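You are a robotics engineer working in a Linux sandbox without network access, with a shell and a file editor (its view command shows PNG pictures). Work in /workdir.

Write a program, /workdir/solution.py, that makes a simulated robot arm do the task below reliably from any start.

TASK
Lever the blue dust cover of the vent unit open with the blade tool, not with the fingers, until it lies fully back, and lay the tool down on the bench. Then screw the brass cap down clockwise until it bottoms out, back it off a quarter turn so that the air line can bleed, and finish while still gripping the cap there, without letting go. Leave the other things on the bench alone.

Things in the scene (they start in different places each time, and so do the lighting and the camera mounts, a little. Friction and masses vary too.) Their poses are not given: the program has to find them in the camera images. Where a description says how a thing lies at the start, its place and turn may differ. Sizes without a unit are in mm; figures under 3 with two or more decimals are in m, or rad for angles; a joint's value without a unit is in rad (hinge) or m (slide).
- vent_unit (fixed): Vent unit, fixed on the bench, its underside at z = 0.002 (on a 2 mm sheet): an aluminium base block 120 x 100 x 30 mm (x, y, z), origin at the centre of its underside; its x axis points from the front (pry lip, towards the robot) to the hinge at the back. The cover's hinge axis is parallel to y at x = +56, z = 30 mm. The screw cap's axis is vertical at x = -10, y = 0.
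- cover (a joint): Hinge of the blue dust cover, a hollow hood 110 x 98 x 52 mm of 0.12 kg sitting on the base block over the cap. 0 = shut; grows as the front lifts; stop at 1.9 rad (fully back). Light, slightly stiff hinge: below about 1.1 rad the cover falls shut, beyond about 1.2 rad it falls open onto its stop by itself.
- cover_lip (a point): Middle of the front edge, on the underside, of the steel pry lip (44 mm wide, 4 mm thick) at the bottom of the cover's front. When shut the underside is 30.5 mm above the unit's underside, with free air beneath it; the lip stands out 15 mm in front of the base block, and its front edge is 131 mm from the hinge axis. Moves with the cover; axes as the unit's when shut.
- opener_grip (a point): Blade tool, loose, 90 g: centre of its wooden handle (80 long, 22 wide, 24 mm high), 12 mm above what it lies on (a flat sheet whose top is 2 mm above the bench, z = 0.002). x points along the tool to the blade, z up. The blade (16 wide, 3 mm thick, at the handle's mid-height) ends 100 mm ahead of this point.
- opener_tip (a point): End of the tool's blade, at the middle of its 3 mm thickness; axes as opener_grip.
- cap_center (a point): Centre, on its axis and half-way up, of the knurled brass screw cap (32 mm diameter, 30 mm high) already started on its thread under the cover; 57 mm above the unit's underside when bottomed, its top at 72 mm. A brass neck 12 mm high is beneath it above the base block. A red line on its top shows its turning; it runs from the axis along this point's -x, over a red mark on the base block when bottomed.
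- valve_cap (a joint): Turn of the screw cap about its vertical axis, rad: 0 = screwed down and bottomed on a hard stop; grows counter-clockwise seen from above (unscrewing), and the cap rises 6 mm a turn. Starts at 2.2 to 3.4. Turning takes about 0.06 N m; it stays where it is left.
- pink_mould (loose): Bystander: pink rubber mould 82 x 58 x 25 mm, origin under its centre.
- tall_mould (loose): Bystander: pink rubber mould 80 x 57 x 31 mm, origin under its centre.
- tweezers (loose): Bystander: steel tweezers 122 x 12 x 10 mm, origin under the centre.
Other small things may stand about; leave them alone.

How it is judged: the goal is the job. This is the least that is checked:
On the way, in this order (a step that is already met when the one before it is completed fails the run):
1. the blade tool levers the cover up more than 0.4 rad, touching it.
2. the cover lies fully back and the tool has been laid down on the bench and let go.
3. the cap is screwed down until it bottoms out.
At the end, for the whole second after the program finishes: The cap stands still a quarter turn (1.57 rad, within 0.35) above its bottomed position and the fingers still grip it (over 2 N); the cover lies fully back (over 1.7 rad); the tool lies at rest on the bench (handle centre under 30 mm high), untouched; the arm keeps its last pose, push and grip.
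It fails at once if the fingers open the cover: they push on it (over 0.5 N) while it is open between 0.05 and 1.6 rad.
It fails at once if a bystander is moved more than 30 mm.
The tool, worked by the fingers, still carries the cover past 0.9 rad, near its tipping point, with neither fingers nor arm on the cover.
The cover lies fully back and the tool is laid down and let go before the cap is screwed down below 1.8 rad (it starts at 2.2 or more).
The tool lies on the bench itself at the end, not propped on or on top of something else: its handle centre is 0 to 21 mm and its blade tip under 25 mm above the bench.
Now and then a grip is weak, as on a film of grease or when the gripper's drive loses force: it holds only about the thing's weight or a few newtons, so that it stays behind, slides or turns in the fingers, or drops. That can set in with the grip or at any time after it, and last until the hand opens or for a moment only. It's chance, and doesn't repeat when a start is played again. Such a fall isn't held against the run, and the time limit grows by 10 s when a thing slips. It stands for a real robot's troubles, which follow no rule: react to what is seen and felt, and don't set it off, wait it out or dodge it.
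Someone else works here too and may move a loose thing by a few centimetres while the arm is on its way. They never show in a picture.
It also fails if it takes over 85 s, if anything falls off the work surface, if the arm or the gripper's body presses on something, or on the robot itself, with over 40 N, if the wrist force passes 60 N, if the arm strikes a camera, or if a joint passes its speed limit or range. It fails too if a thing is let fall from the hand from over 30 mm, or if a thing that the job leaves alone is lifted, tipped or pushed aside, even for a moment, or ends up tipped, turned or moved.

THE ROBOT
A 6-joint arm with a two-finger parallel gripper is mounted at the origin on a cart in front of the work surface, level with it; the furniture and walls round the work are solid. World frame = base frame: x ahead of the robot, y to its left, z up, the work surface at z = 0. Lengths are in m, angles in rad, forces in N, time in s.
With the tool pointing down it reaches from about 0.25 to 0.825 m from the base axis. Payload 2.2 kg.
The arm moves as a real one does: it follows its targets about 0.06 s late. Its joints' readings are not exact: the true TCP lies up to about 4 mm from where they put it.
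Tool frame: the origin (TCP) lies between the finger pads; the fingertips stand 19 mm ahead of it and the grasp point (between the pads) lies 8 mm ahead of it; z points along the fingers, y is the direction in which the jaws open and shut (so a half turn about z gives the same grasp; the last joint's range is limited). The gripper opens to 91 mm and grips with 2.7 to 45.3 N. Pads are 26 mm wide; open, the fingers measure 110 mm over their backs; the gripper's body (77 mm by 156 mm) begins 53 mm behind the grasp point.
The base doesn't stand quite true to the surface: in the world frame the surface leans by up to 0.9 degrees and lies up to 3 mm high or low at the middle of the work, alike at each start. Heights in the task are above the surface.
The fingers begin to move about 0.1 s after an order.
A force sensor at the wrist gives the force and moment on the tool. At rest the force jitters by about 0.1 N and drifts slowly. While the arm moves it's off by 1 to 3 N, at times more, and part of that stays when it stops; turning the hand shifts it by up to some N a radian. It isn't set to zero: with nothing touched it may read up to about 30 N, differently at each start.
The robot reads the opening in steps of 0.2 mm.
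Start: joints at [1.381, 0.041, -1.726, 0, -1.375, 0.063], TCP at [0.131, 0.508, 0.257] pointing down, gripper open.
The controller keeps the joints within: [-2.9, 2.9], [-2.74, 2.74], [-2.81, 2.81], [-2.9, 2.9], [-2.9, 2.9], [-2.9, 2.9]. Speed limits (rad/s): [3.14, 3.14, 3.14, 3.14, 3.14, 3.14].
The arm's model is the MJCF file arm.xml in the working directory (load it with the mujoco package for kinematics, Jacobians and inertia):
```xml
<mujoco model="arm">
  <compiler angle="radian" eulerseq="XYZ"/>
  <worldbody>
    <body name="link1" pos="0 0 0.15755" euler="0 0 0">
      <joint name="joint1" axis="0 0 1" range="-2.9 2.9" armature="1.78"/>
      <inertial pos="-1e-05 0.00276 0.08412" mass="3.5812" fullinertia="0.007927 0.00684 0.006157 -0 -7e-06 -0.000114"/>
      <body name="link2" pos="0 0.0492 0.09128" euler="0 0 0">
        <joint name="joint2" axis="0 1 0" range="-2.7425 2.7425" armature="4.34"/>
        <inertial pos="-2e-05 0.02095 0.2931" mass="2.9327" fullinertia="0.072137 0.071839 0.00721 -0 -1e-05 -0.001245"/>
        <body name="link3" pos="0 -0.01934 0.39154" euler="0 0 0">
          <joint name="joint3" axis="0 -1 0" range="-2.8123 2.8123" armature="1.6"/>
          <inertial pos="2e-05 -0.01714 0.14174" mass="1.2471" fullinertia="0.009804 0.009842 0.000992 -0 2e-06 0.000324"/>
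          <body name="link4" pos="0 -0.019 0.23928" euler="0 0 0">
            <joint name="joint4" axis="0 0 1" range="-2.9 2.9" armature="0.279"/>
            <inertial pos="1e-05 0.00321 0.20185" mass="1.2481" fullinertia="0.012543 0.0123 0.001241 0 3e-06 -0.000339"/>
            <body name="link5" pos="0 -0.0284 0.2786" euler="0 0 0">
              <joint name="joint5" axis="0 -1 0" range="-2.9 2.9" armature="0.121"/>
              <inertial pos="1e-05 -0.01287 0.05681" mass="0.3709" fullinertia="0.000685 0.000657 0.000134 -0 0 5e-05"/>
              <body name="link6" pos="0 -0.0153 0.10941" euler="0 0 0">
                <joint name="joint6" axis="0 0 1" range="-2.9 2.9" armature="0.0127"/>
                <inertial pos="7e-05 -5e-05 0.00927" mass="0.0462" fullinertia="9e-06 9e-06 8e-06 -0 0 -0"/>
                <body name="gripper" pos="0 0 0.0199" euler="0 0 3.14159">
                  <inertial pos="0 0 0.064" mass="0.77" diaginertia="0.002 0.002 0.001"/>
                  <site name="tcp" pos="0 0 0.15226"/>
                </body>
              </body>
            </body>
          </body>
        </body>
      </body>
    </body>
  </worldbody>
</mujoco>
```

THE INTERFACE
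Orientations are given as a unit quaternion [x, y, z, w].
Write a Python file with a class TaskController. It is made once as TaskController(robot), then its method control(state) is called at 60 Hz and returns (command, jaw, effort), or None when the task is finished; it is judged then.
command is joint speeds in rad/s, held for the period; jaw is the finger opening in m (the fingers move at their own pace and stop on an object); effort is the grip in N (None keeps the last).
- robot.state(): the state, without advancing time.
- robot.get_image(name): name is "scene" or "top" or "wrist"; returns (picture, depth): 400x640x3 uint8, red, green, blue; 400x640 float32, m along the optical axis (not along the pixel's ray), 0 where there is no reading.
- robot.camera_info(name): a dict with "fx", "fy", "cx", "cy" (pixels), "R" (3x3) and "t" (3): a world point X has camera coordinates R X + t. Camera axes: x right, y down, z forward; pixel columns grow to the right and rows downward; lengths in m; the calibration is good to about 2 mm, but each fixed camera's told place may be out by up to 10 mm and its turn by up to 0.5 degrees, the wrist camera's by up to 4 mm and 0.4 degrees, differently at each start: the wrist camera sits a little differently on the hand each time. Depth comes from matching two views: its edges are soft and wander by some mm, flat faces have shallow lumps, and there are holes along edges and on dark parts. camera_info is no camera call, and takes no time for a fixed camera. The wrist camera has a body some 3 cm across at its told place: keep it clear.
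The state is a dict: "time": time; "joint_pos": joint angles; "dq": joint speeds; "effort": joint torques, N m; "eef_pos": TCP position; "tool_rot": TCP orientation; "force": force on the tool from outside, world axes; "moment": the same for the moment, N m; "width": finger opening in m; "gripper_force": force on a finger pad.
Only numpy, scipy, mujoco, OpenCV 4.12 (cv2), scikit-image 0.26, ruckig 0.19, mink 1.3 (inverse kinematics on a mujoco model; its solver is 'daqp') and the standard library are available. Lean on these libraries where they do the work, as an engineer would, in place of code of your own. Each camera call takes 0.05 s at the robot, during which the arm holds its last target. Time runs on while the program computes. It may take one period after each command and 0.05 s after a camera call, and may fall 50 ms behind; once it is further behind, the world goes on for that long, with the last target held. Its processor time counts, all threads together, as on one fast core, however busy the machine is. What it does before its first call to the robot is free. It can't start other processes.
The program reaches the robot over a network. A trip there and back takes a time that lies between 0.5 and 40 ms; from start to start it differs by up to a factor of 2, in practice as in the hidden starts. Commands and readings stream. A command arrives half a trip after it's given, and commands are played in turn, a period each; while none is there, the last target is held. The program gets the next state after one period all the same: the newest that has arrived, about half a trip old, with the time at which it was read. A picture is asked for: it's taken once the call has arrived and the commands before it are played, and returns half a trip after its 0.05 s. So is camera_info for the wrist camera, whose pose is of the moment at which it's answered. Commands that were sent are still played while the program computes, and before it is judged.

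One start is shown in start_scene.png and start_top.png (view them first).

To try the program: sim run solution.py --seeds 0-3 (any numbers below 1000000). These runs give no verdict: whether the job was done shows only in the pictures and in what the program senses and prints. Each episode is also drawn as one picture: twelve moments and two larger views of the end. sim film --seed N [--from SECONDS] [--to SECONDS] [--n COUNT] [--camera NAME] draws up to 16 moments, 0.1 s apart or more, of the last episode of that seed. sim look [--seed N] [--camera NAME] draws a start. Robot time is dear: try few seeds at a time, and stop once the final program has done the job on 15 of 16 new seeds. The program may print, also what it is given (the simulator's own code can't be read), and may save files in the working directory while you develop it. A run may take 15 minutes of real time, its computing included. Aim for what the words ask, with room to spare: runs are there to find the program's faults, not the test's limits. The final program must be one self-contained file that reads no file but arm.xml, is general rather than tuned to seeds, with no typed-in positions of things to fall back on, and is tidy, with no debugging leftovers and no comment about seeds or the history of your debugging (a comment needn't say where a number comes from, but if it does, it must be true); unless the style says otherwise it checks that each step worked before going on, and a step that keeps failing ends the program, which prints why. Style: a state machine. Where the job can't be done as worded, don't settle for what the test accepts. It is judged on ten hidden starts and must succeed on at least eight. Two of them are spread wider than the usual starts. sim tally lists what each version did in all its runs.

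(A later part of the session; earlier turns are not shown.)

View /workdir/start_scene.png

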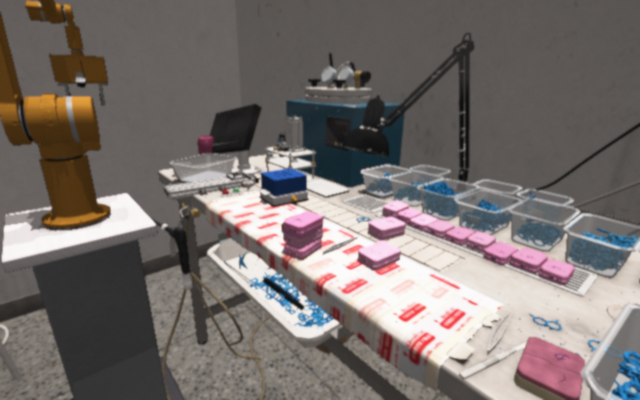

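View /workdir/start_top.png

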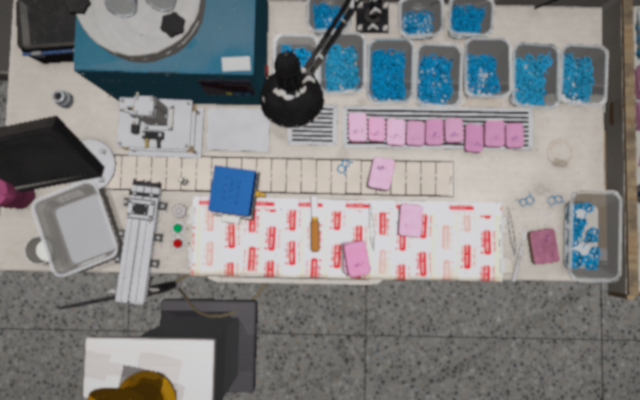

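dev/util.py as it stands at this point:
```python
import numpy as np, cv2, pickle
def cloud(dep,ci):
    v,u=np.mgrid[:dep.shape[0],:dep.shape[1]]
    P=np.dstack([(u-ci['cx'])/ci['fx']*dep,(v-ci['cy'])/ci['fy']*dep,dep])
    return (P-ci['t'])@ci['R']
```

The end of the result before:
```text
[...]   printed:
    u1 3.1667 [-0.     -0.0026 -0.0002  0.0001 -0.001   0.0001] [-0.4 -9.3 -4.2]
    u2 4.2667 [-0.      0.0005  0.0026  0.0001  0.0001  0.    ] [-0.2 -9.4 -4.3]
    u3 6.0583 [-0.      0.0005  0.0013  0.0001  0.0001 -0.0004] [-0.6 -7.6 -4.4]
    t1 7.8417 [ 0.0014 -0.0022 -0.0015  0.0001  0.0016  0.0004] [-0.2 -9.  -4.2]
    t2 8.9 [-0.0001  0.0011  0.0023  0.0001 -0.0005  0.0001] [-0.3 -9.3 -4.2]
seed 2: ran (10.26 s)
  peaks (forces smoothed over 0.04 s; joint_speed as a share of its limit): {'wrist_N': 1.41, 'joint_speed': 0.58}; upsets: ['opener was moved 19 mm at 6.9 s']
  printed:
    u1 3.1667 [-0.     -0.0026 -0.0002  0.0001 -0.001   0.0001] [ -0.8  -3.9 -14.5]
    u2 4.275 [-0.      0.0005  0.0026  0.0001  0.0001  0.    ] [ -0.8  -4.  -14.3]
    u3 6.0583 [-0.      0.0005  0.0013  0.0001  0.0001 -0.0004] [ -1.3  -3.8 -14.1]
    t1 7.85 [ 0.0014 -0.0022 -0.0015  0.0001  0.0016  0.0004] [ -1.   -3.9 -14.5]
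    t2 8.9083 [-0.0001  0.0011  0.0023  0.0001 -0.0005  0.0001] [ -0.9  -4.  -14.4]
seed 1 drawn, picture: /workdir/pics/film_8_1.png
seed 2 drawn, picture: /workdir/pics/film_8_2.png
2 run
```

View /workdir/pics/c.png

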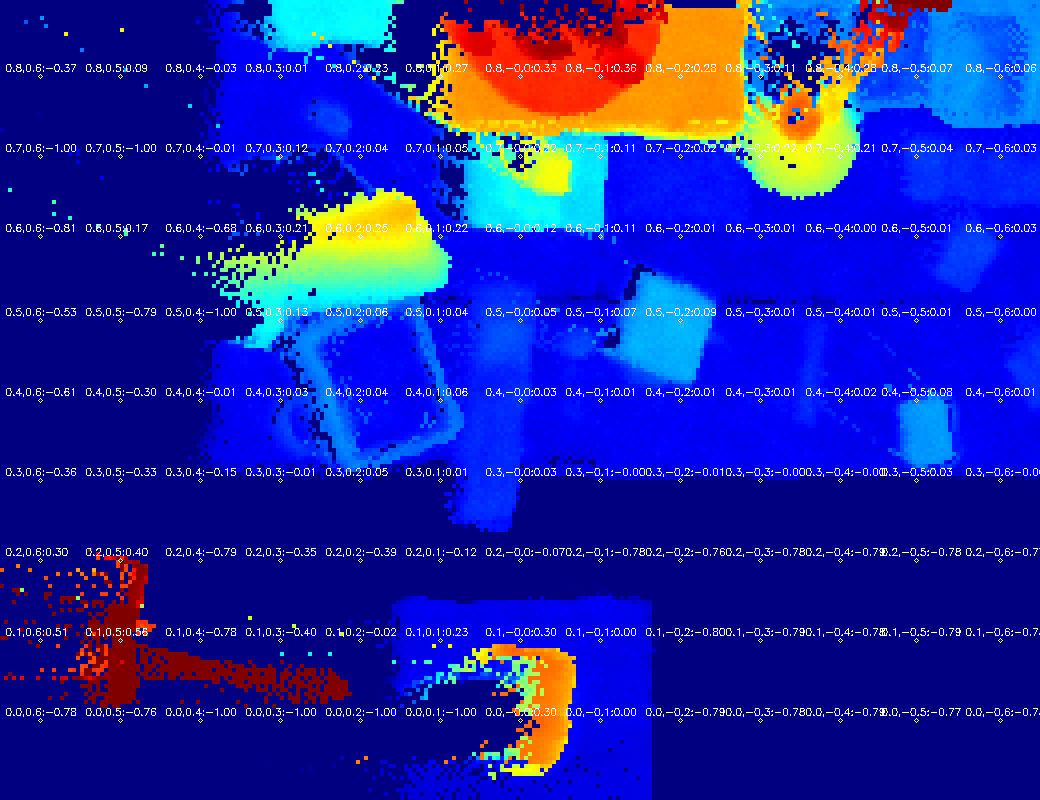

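```bash
cd /workdir; cat > dev/v2.py <<'E'
from util import *
import sys
log,sh=pickle.load(open(sys.argv[1],'rb'))
rows=[]
for k in (sys.argv[2:] or sh):
    (im,dep),ci=sh[k]['wrist'];W=cloud(dep,ci)
    h=cv2.applyColorMap(np.clip((W[...,2]+0.02)/0.12*255,0,255).astype(np.uint8),cv2.COLORMAP_JET);h[dep==0]=0
    rows.append(np.hstack([im[...,::-1],h]))
    print(k,dep[dep>0].min())
cv2.imwrite('pics/a.png',np.vstack(rows))
E
python dev/v2.py data/p1_1.pkl u1 u2 t1 t2
```

View /workdir/pics/a.png

View /workdir/pics/film_8_2.png

```text
u1 0.07310138
u2 0.07321647
t1 0.0733346
t2 0.073386535
```

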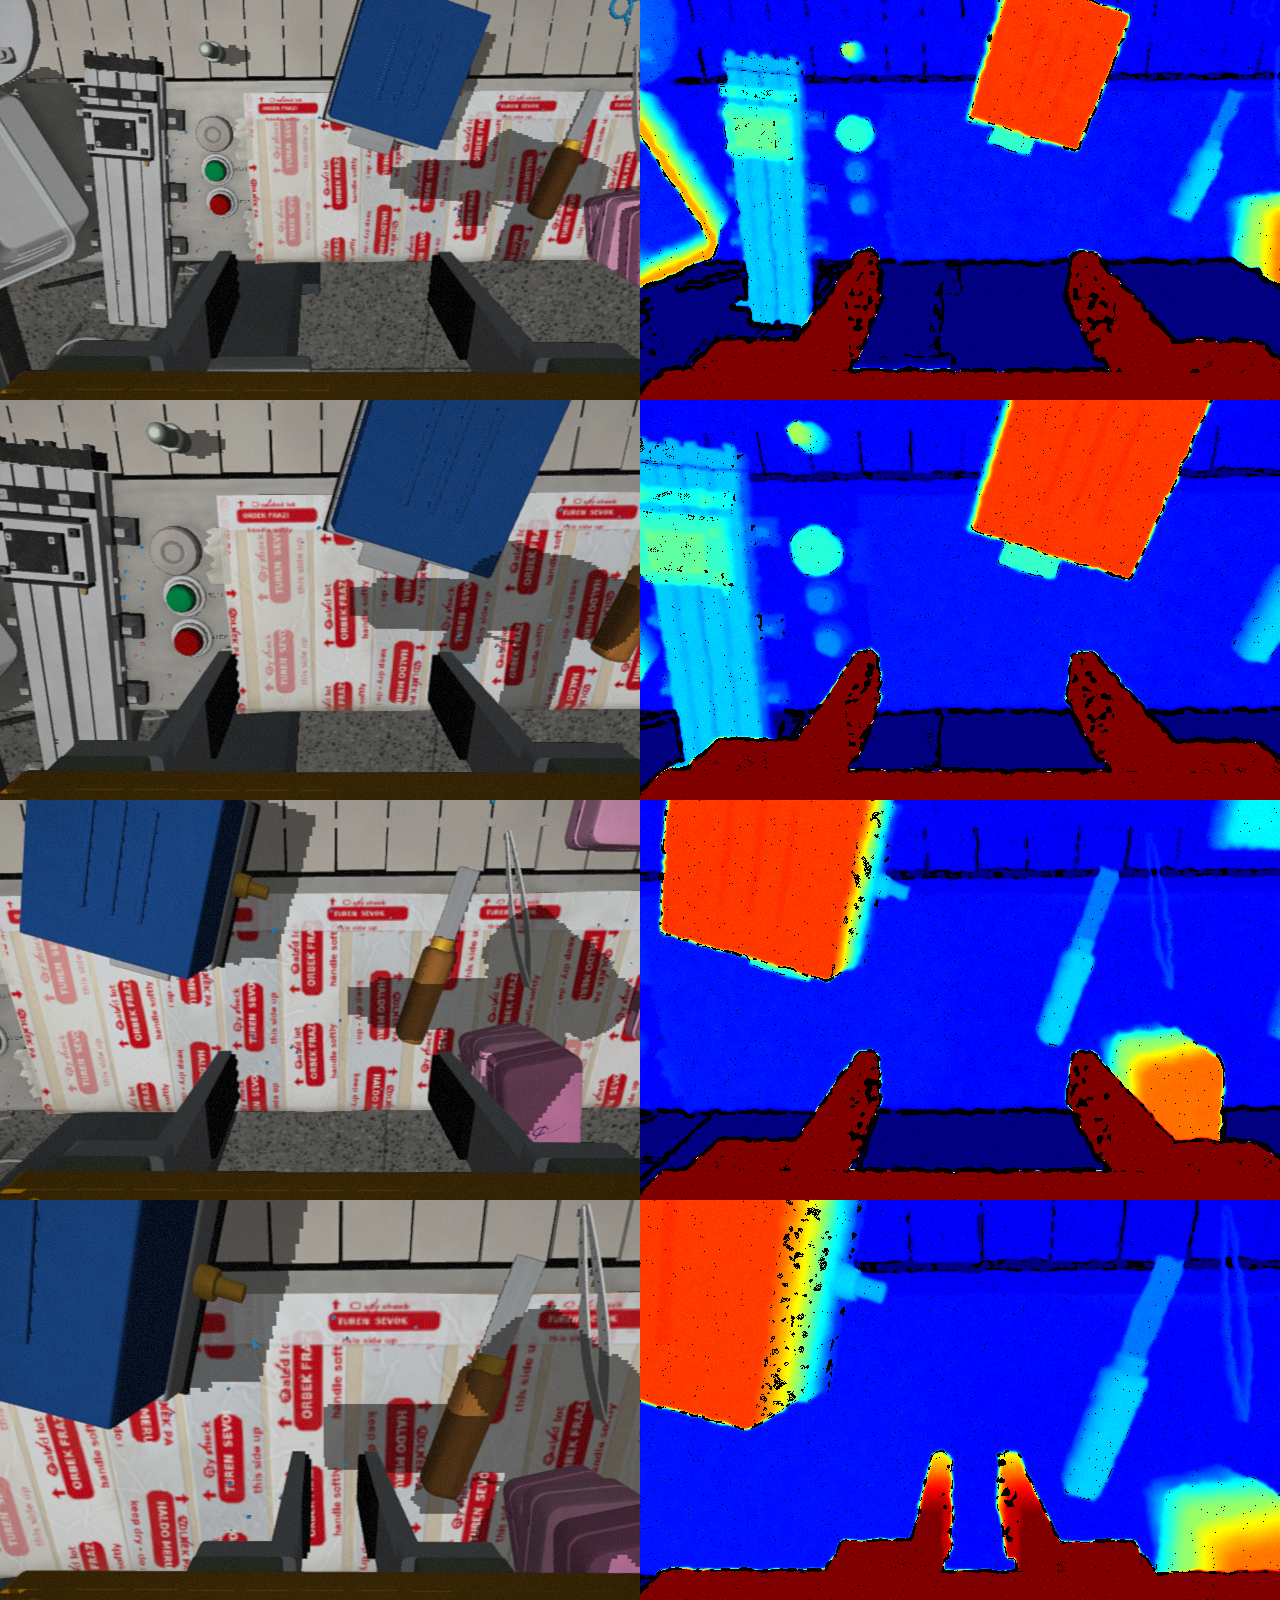

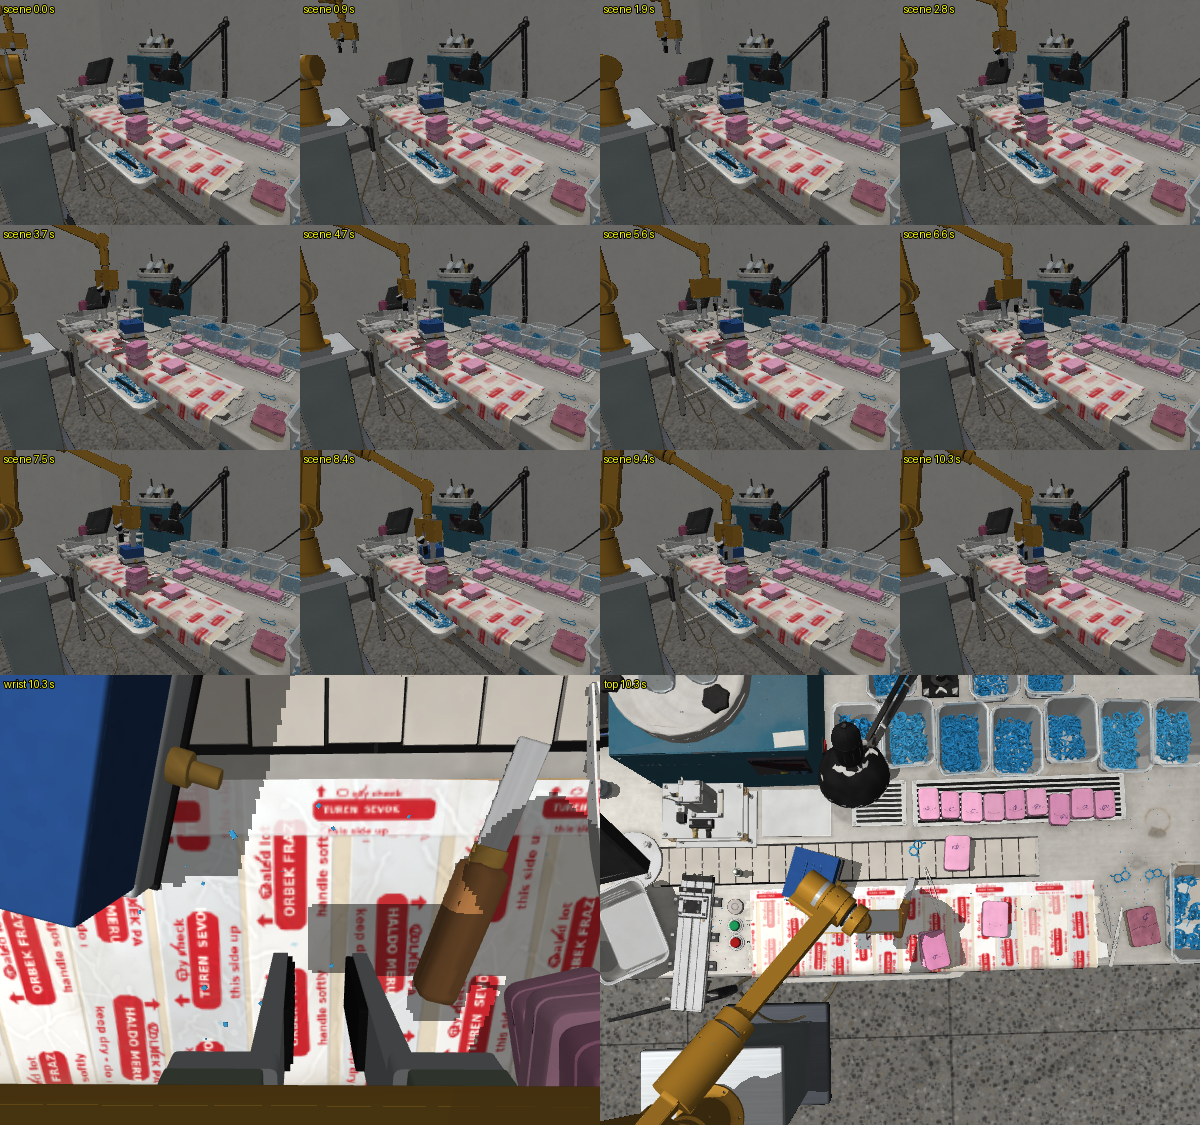

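```bash
cd /workdir; cat > dev/v3.py <<'E'
from util import *
from scipy.spatial.transform import Rotation as Ro
out=[]
for f in (0,1):
  log,sh=pickle.load(open(f'data/p1_{f}.pkl','rb'))
  for k in sh:
    (im,dep),ci=sh[k]['wrist'];W=cloud(dep,ci);hsv=cv2.cvtColor(im,cv2.COLOR_RGB2HSV)
    P=W[dep>0];P=P[(abs(P[:,2])<0.012)&(P[:,0]>0.33)&(P[:,0]<0.48)&(P[:,1]<-0.13)]
    for _ in range(3):
        c=np.linalg.lstsq(np.c_[P[:,:2]-[0.42,-0.3],np.ones(len(P))],P[:,2],rcond=None)[0]; r=P[:,2]-np.c_[P[:,:2]-[0.42,-0.3],np.ones(len(P))]@c; P=P[abs(r)<2.5*r.std()]
    b=(cv2.inRange(hsv,(100,120,30),(125,255,255))>0)&(dep>0)&(W[...,2]>0.07)
    pk=(hsv[...,0]>140)&(hsv[...,0]<172)&(hsv[...,1]>50)&(dep>0)&(W[...,2]>0.06)&(W[...,2]<0.1)&(dep>0.12)&(W[...,1]<-0.45)
    print(f,k,'plane',c.round(4),r.std().round(4),'cover',np.median(W[b][:,2]).round(4),'stack',np.percentile(W[pk],[2,50,98],axis=0).round(3).T.tolist() if pk.sum()>100 else '')
    st=sh[k]['state'];Rt=Ro.from_quat(st['tool_rot']).as_matrix();H=(W-st['eef_pos'])@Rt
    if k in('u1','t2'):
        m=(dep>0)&(H[...,2]<0.03); p=H[m]; img=np.full((400,1200,3),255,np.uint8)
        for a,o in((0,200),(1,800)):
            img[np.clip((p[:,2]*4000+280).astype(int),0,399),np.clip((p[:,a]*4000+o).astype(int),0,1199)]=0
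            for g in range(-8,9): cv2.line(img,(o+g*40,0),(o+g*40,5 if g else 400),(0,0,255))
        for g in range(-7,3): cv2.line(img,(0,280+g*40),(1200,280+g*40),(255,200,200) if g else (0,0,255))
        out.append(img)
    if k=='t2' and f==1:
        cv2.imwrite('pics/b.png',cv2.resize(im[40:320,380:600,::-1],None,fx=3,fy=3))
        for v,u in((160,490),(190,475),(250,455),(100,510),(85,210),(300,150),(385,300)): print(hsv[v,u])
        m=(cv2.inRange(hsv,(8,110,25),(18,255,255))>0)&(dep>0)&(W[...,2]<0.04)&(W[...,2]>0.008);p=W[m];mu=p.mean(0);V=np.linalg.svd(p[:,:2]-mu[:2],full_matrices=False)[2];V[0]*=np.sign(V[0,0])
        q=(W[dep>0][:,:2]-mu[:2])@V.T;z=W[dep>0][:,2]
        print([(x,round(1000*np.median(z[(abs(q[:,1])<.002)&(abs(q[:,0]-x/1000)<.002)]),1)) for x in range(-52,112,4)])
        print([(y,round(1000*np.median(z[(abs(q[:,1]-y/1000)<.001)&(abs(q[:,0])<.02)]),1)) for y in range(-18,19,2)])
cv2.imwrite('pics/a.png',np.vstack(out))
for s,p,q in log[::12]: print(round(s['time'],2),(s['eef_pos']-p[:3]).round(4),s['force'].round(1),s['moment'].round(3),round(s['width'],4))
E
python dev/v3.py 2>&1 | grep -v -i warn
```

View /workdir/pics/a.png

View /workdir/pics/b.png

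```text
0 u1 plane [-0.0039  0.0081 -0.0032] 0.0008 cover 0.0788 stack [[0.322, 0.354, 0.391], [-0.49, -0.481, -0.475], [0.06, 0.068, 0.072]]
0 u2 plane [-0.0039  0.0084 -0.003 ] 0.0007 cover 0.0791 stack 
0 u3 plane [ 0.0026  0.0059 -0.0025] 0.0007 cover 0.0798 stack 
0 t1 plane [-0.003   0.0099 -0.0024] 0.0007 cover 0.0798 stack [[0.34, 0.374, 0.399], [-0.532, -0.503, -0.475], [0.062, 0.072, 0.075]]
0 t2 plane [-0.0036  0.0104 -0.0024] 0.0007 cover 0.0794 stack [[0.379, 0.391, 0.398], [-0.5, -0.485, -0.471], [0.06, 0.069, 0.078]]
1 u1 plane [-0.002   0.0032 -0.003 ] 0.0009 cover 0.0786 stack [[0.321, 0.35, 0.387], [-0.492, -0.484, -0.48], [0.06, 0.065, 0.071]]
1 u2 plane [-0.0017  0.0037 -0.003 ] 0.0007 cover 0.0787 stack 
1 u3 plane [-0.0022  0.0039 -0.0029] 0.0007 cover 0.0786 stack 
1 t1 plane [-0.0009  0.0051 -0.0032] 0.0007 cover 0.0786 stack [[0.338, 0.372, 0.397], [-0.534, -0.507, -0.478], [0.062, 0.072, 0.074]]
1 t2 plane [-0.0017  0.0053 -0.0034] 0.0007 cover 0.0783 stack [[0.376, 0.389, 0.396], [-0.501, -0.486, -0.468], [0.06, 0.069, 0.082]]
[ 21 203  93]
[ 15 163  72]
[ 13 170  75]
[114   9 146]
[ 20 188 106]
[  0 207 169]
[ 21 255  53]
[(-52, np.float64(3.4)), (-48, np.float64(7.0)), (-44, np.float64(11.7)), (-40, np.float64(13.2)), (-36, np.float64(16.5)), (-32, np.float64(18.5)), (-28, np.float64(19.6)), (-24, np.float64(19.8)), (-20, np.float64(19.7)), (-16, np.float64(19.8)), (-12, np.float64(19.6)), (-8, np.float64(19.6)), (-4, np.float64(20.0)), (0, np.float64(19.5)), (4, np.float64(18.8)), (8, np.float64(16.1)), (12, np.float64(8.6)), (16, np.float64(1.5)), (20, np.float64(-4.2)), (24, np.float64(-4.2)), (28, np.float64(-4.5)), (32, np.float64(-4.2)), (36, np.float64(-3.9)), (40, np.float64(-4.1)), (44, np.float64(-4.0)), (48, np.float64(-4.0)), (52, np.float64(-4.1)), (56, np.float64(-4.3)), (60, np.float64(-4.0)), (64, np.float64(-4.0)), (68, np.float64(-4.4)), (72, np.float64(-3.8)), (76, np.float64(-5.8)), (80, np.float64(-5.8)), (84, np.float64(-6.0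)), (88, np.float64(-11.4)), (92, np.float64(-19.1)), (96, np.float64(-6.1)), (100, np.float64(-5.5)), (104, np.float64(-5.8)), (108, np.float64(-6.1))]
[(-18, np.float64(136.6)), (-16, np.float64(113.6)), (-14, np.float64(16.0)), (-12, np.float64(16.1)), (-10, np.float64(18.1)), (-8, np.float64(17.2)), (-6, np.float64(15.6)), (-4, np.float64(14.0)), (-2, np.float64(16.4)), (0, np.float64(18.0)), (2, np.float64(17.4)), (4, np.float64(19.2)), (6, np.float64(19.6)), (8, np.float64(19.7)), (10, np.float64(19.6)), (12, np.float64(19.6)), (14, np.float64(19.5)), (16, np.float64(19.5)), (18, np.float64(19.2))]
0.0 [-0.  0. -0.] [ -0.4  -3.7 -14.4] [ 0.108  0.204 -0.054] 0.0913
0.2 [-0.0065  0.0111 -0.0014] [ -1.3  -2.6 -14.6] [ 0.197  0.251 -0.047] 0.0911
0.4 [-0.0159  0.0268 -0.005 ] [ -1.4  -2.9 -15.6] [ 0.201  0.226 -0.047] 0.0911
0.6 [-0.0159  0.0272 -0.0043] [ -1.2  -3.5 -14.5] [ 0.162  0.166 -0.05 ] 0.0911
0.8 [-0.0154  0.0268 -0.004 ] [ -0.9  -3.9 -13. ] [ 0.198  0.135 -0.032] 0.0911
1.0 [-0.0132  0.0235 -0.0034] [ -0.3  -3.7 -13. ] [ 0.197  0.071 -0.045] 0.0911
1.2 [-0.0046  0.0047 -0.005 ] [ -0.7  -5.1 -14.6] [ 0.148  0.024 -0.035] 0.0911
1.4 [-0.0007  0.0001 -0.0013] [ -0.5  -3.9 -14.6] [ 0.243  0.07  -0.025] 0.0911
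1.6 [-0.0022  0.0168  0.0067] [ -0.6  -2.3 -14.1] [ 0.322  0.072 -0.04 ] 0.0911
1.8 [-0.0051  0.0267  0.0106] [ -1.   -3.6 -14.6] [ 0.251  0.061 -0.026] 0.0911
2.0 [-0.005   0.0257  0.0113] [ -1.9  -3.2 -14.9] [ 0.234  0.045 -0.013] 0.0911
2.2 [-0.0054  0.0253  0.012 ] [ -0.9  -3.1 -14.6] [ 0.253 -0.001 -0.006] 0.0911
2.4 [-0.0085  0.0255  0.007 ] [ -1.9  -3.6 -14.2] [ 0.229 -0.003 -0.015] 0.0911
2.6 [-0.0065  0.0184  0.0056] [ -0.5  -4.8 -14.3] [ 0.181 -0.037 -0.012] 0.0911
2.8 [-0.0022  0.0022  0.0017] [ -1.1  -4.7 -15.1] [ 0.17  -0.063 -0.011] 0.0911
3.0 [-0.0006  0.0002  0.0013] [ -0.9  -4.  -14.4] [ 0.23  -0.038 -0.   ] 0.0911
3.26 [-0.0002  0.0001  0.0008] [ -0.9  -4.1 -14.7] [ 0.253 -0.024 -0.007] 0.0911
3.46 [ 0.004  -0.0014  0.0173] [ -0.7  -4.  -12.7] [ 0.231 -0.06  -0.013] 0.0911
3.66 [ 0.0051 -0.0017  0.0247] [ -1.3  -4.5 -14.6] [ 0.26  -0.031  0.002] 0.0911
3.86 [ 0.0038 -0.0013  0.0091] [ -0.9  -4.4 -14.5] [ 0.237 -0.044 -0.   ] 0.0911
4.06 [ 0.0025 -0.0008  0.0023] [ -0.6  -4.1 -14.3] [ 0.247 -0.043  0.001] 0.0911
4.26 [ 0.0013 -0.0004  0.0011] [ -0.7  -4.2 -14.2] [ 0.241 -0.036 -0.016] 0.0911
4.51 [ 0.0006 -0.0002  0.0004] [ -1.2  -3.8 -14. ] [ 0.239 -0.036 -0.004] 0.0911
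4.71 [ 0.0006 -0.0002  0.0004] [ -1.   -4.6 -13.8] [ 0.217 -0.073  0.006] 0.0911
4.91 [ 0.0006 -0.0002  0.0004] [ -1.3  -4.3 -14.7] [ 0.199 -0.138  0.017] 0.0911
5.11 [ 0.0006 -0.0002  0.0004] [ -1.   -4.6 -15.1] [ 0.144 -0.17   0.026] 0.0911
5.31 [ 0.0006 -0.0002  0.0004] [ -1.5  -3.2 -15.2] [ 0.094 -0.207  0.051] 0.0911
5.51 [ 0.0006 -0.0002  0.0004] [ -2.3  -3.6 -14.4] [ 0.024 -0.227  0.035] 0.0911
5.71 [ 0.0006 -0.0002  0.0004] [ -1.   -3.6 -14.1] [-0.001 -0.22   0.053] 0.0911
5.91 [ 0.0006 -0.0002  0.0004] [ -1.2  -3.4 -14.2] [ 0.007 -0.233  0.055] 0.0911
6.17 [0.0006 0.0001 0.0004] [ -1.3  -3.5 -14.3] [-0.006 -0.228  0.048] 0.0911
6.37 [-0.0012  0.0089  0.    ] [ -1.2  -2.1 -13.9] [ 0.047 -0.257  0.045] 0.0911
6.57 [-0.004   0.0162 -0.002 ] [ -0.5  -3.2 -14.9] [ 0.07  -0.238  0.047] 0.0911
6.77 [-0.0037  0.016  -0.0019] [ -0.2  -3.1 -14.7] [ 0.127 -0.193  0.051] 0.0911
6.97 [-0.0029  0.0158 -0.0018] [ -1.   -4.  -14.4] [ 0.186 -0.17   0.028] 0.0911
7.17 [-0.0016  0.0151 -0.0017] [ -0.4  -3.8 -14.2] [ 0.224 -0.109  0.025] 0.0911
7.37 [-0.0013  0.0078 -0.0018] [ -1.4  -4.3 -14.2] [ 0.18  -0.054  0.01 ] 0.0911
7.57 [-0.0013  0.002  -0.0016] [ -1.1  -4.  -14.3] [ 0.245 -0.043 -0.001] 0.0911
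7.77 [0.0001 0.001  0.0002] [ -1.1  -4.  -14.6] [ 0.237 -0.039 -0.008] 0.0911
8.03 [0.0003 0.     0.0035] [ -1.   -4.1 -14.2] [ 0.243 -0.043  0.003] 0.0905
8.22 [ 0.0043 -0.0032  0.0223] [ -1.1  -4.6 -13.2] [ 0.225 -0.05  -0.007] 0.0718
8.43 [ 0.0031 -0.0024  0.014 ] [ -0.3  -4.6 -15.1] [ 0.245 -0.045 -0.01 ] 0.0496
8.62 [ 0.0017 -0.0014  0.0018] [ -1.   -4.2 -14.3] [ 0.252 -0.031 -0.   ] 0.0273
8.82 [ 0.001  -0.0008  0.0008] [ -0.8  -4.3 -14.4] [ 0.247 -0.033 -0.012] 0.0221
```

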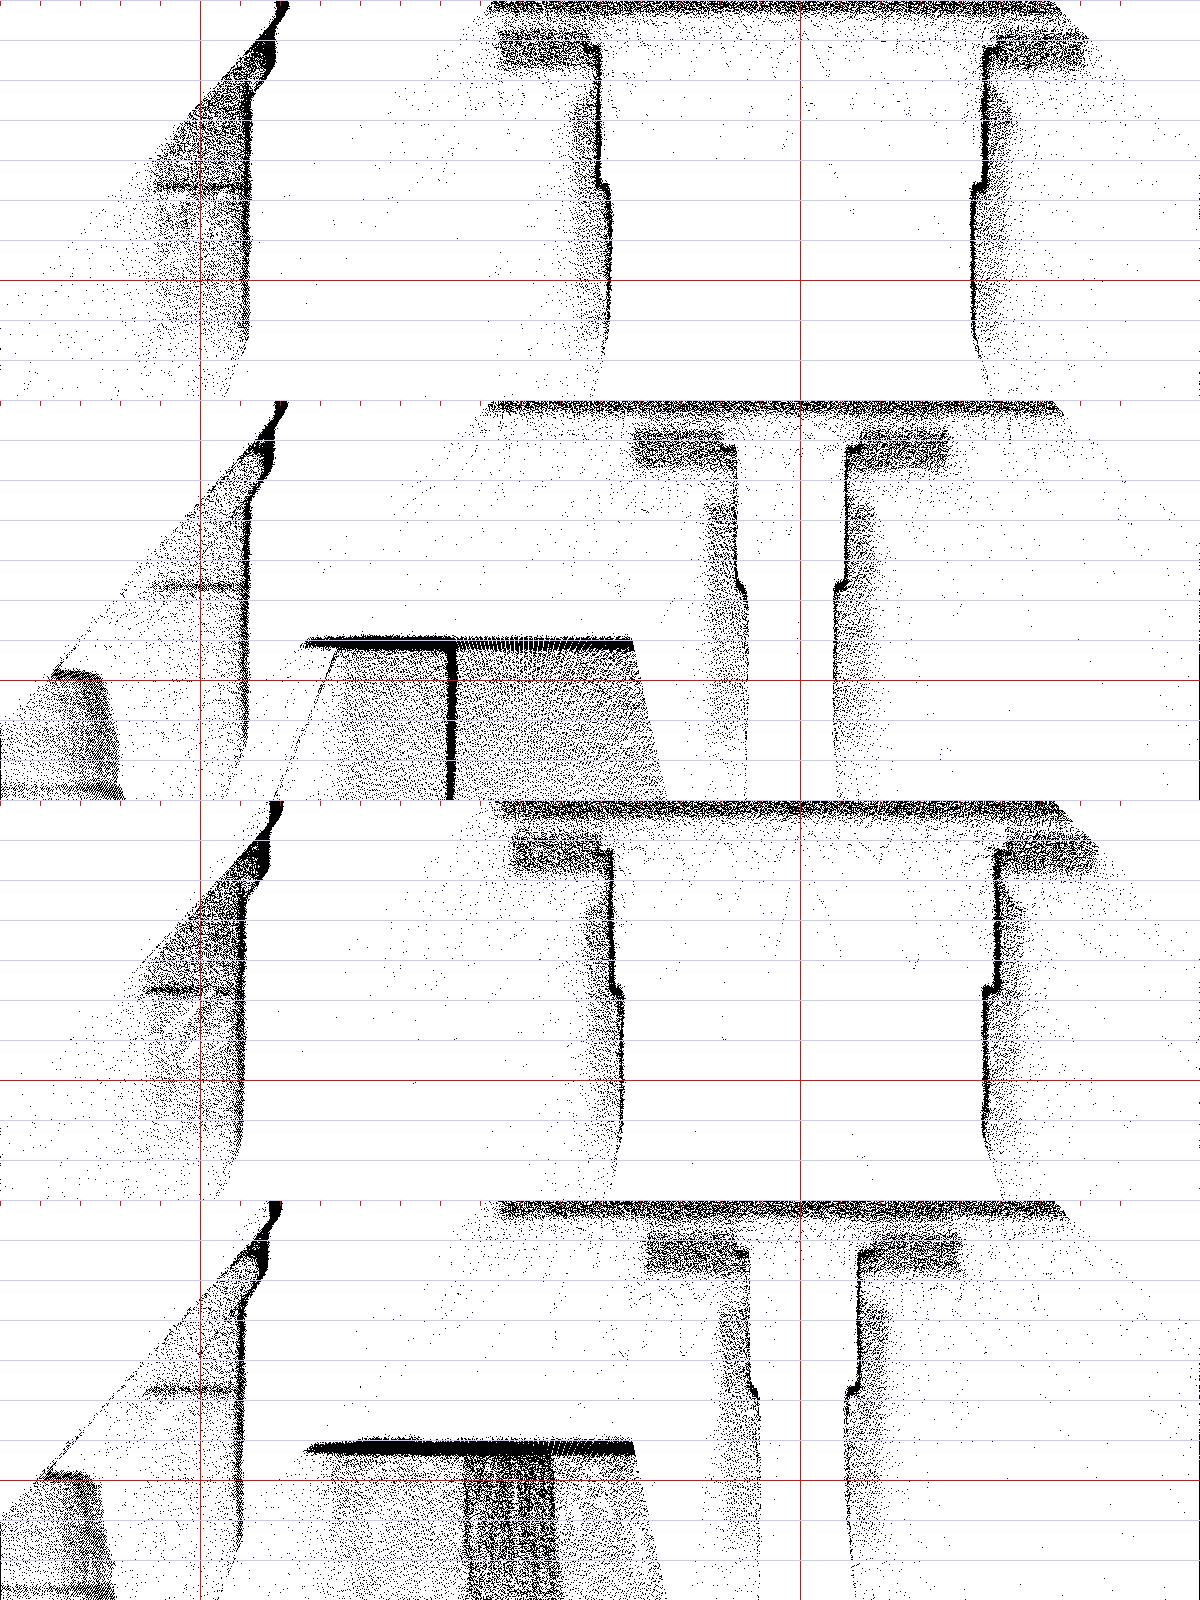

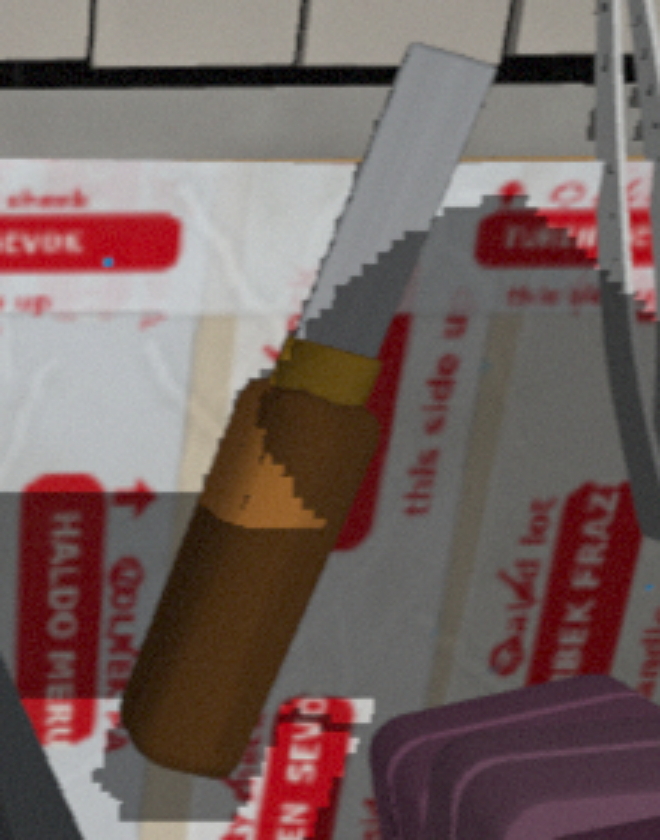

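```bash
cd /workdir; cat > dev/v4.py <<'E'
from util import *
for f in (0,1):
  log,sh=pickle.load(open(f'data/p1_{f}.pkl','rb'))
  for k in ('u1','u2','u3'):
    (im,dep),ci=sh[k]['wrist'];W=cloud(dep,ci);hsv=cv2.cvtColor(im,cv2.COLOR_RGB2HSV)
    b=(cv2.inRange(hsv,(100,120,30),(125,255,255))>0)
    z=np.median(W[b&(dep>0)&(W[...,2]>0.07)][:,2])
    C=-ci['R'].T@ci['t'];D=cloud(np.ones_like(dep),ci)-C
    Q=C+D*((z-C[2])/D[...,2])[...,None]
    m=b&(dep>0)&(abs(W[...,2]-z)<0.004)
    m=cv2.morphologyEx(m.astype(np.uint8),cv2.MORPH_OPEN,np.ones((3,3)))>0
    r=cv2.minAreaRect(Q[m][:,:2].astype(np.float32)*1000);a=np.radians((r[2]+45)%90-45);R=np.array([[np.cos(a),np.sin(a)],[-np.sin(a),np.cos(a)]])
    q=Q[m][:,:2]@R.T;fr=np.percentile(q[:,0],.2);yc=(q[:,1].min()+q[:,1].max())/2
    p=W[...,:2]@R.T-[fr,yc];l=(dep>0)&(abs(W[...,2]-(z-.048))<.004)&(abs(p[...,1])<.015)&(p[...,0]<0)&(p[...,0]>-.04)
    print(f,k,np.round(r[1],1),np.degrees(a).round(1),'front',(np.array([fr,yc])@R).round(4),'lip',np.percentile(p[l][:,0],1).round(4) if l.sum() else None,(np.median(W[l][:,2])-z).round(4) if l.sum() else None,np.median(hsv[m],0))
E
python dev/v4.py; python - <<'E'
import mink,inspect
print(inspect.signature(mink.solve_ik))
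E
```

```text
0 u1 [ 95.5 107.9] -0.3 front [ 0.4582 -0.2248] lip -0.023 -0.0471 [109. 166. 135.]
0 u2 [96.1 89.3] -0.0 front [ 0.4585 -0.2247] lip -0.0224 -0.0474 [108. 183. 134.]
0 u3 [ 96.3 110.2] -0.2 front [ 0.4608 -0.2258] lip -0.0199 -0.0478 [107. 192. 149.]
1 u1 [ 96.5 108.2] -16.2 front [ 0.4684 -0.2303] lip -0.0216 -0.0473 [108. 206. 115.]
1 u2 [96.9 96.8] -16.8 front [ 0.4684 -0.2289] lip -0.0216 -0.0473 [108. 207. 114.]
1 u3 [ 96.3 109.5] -17.0 front [ 0.4684 -0.2253] lip -0.0204 -0.0472 [108. 204. 124.]
(configuration: mink.configuration.Configuration, tasks: Sequence[mink.tasks.task.BaseTask], dt: float, solver: str, damping: float = 1e-12, safety_break: bool = False, limits: Optional[Sequence[mink.limits.limit.Limit]] = None, constraints: Optional[Sequence[mink.tasks.task.Task]] = None, **kwargs) -> numpy.ndarray
```

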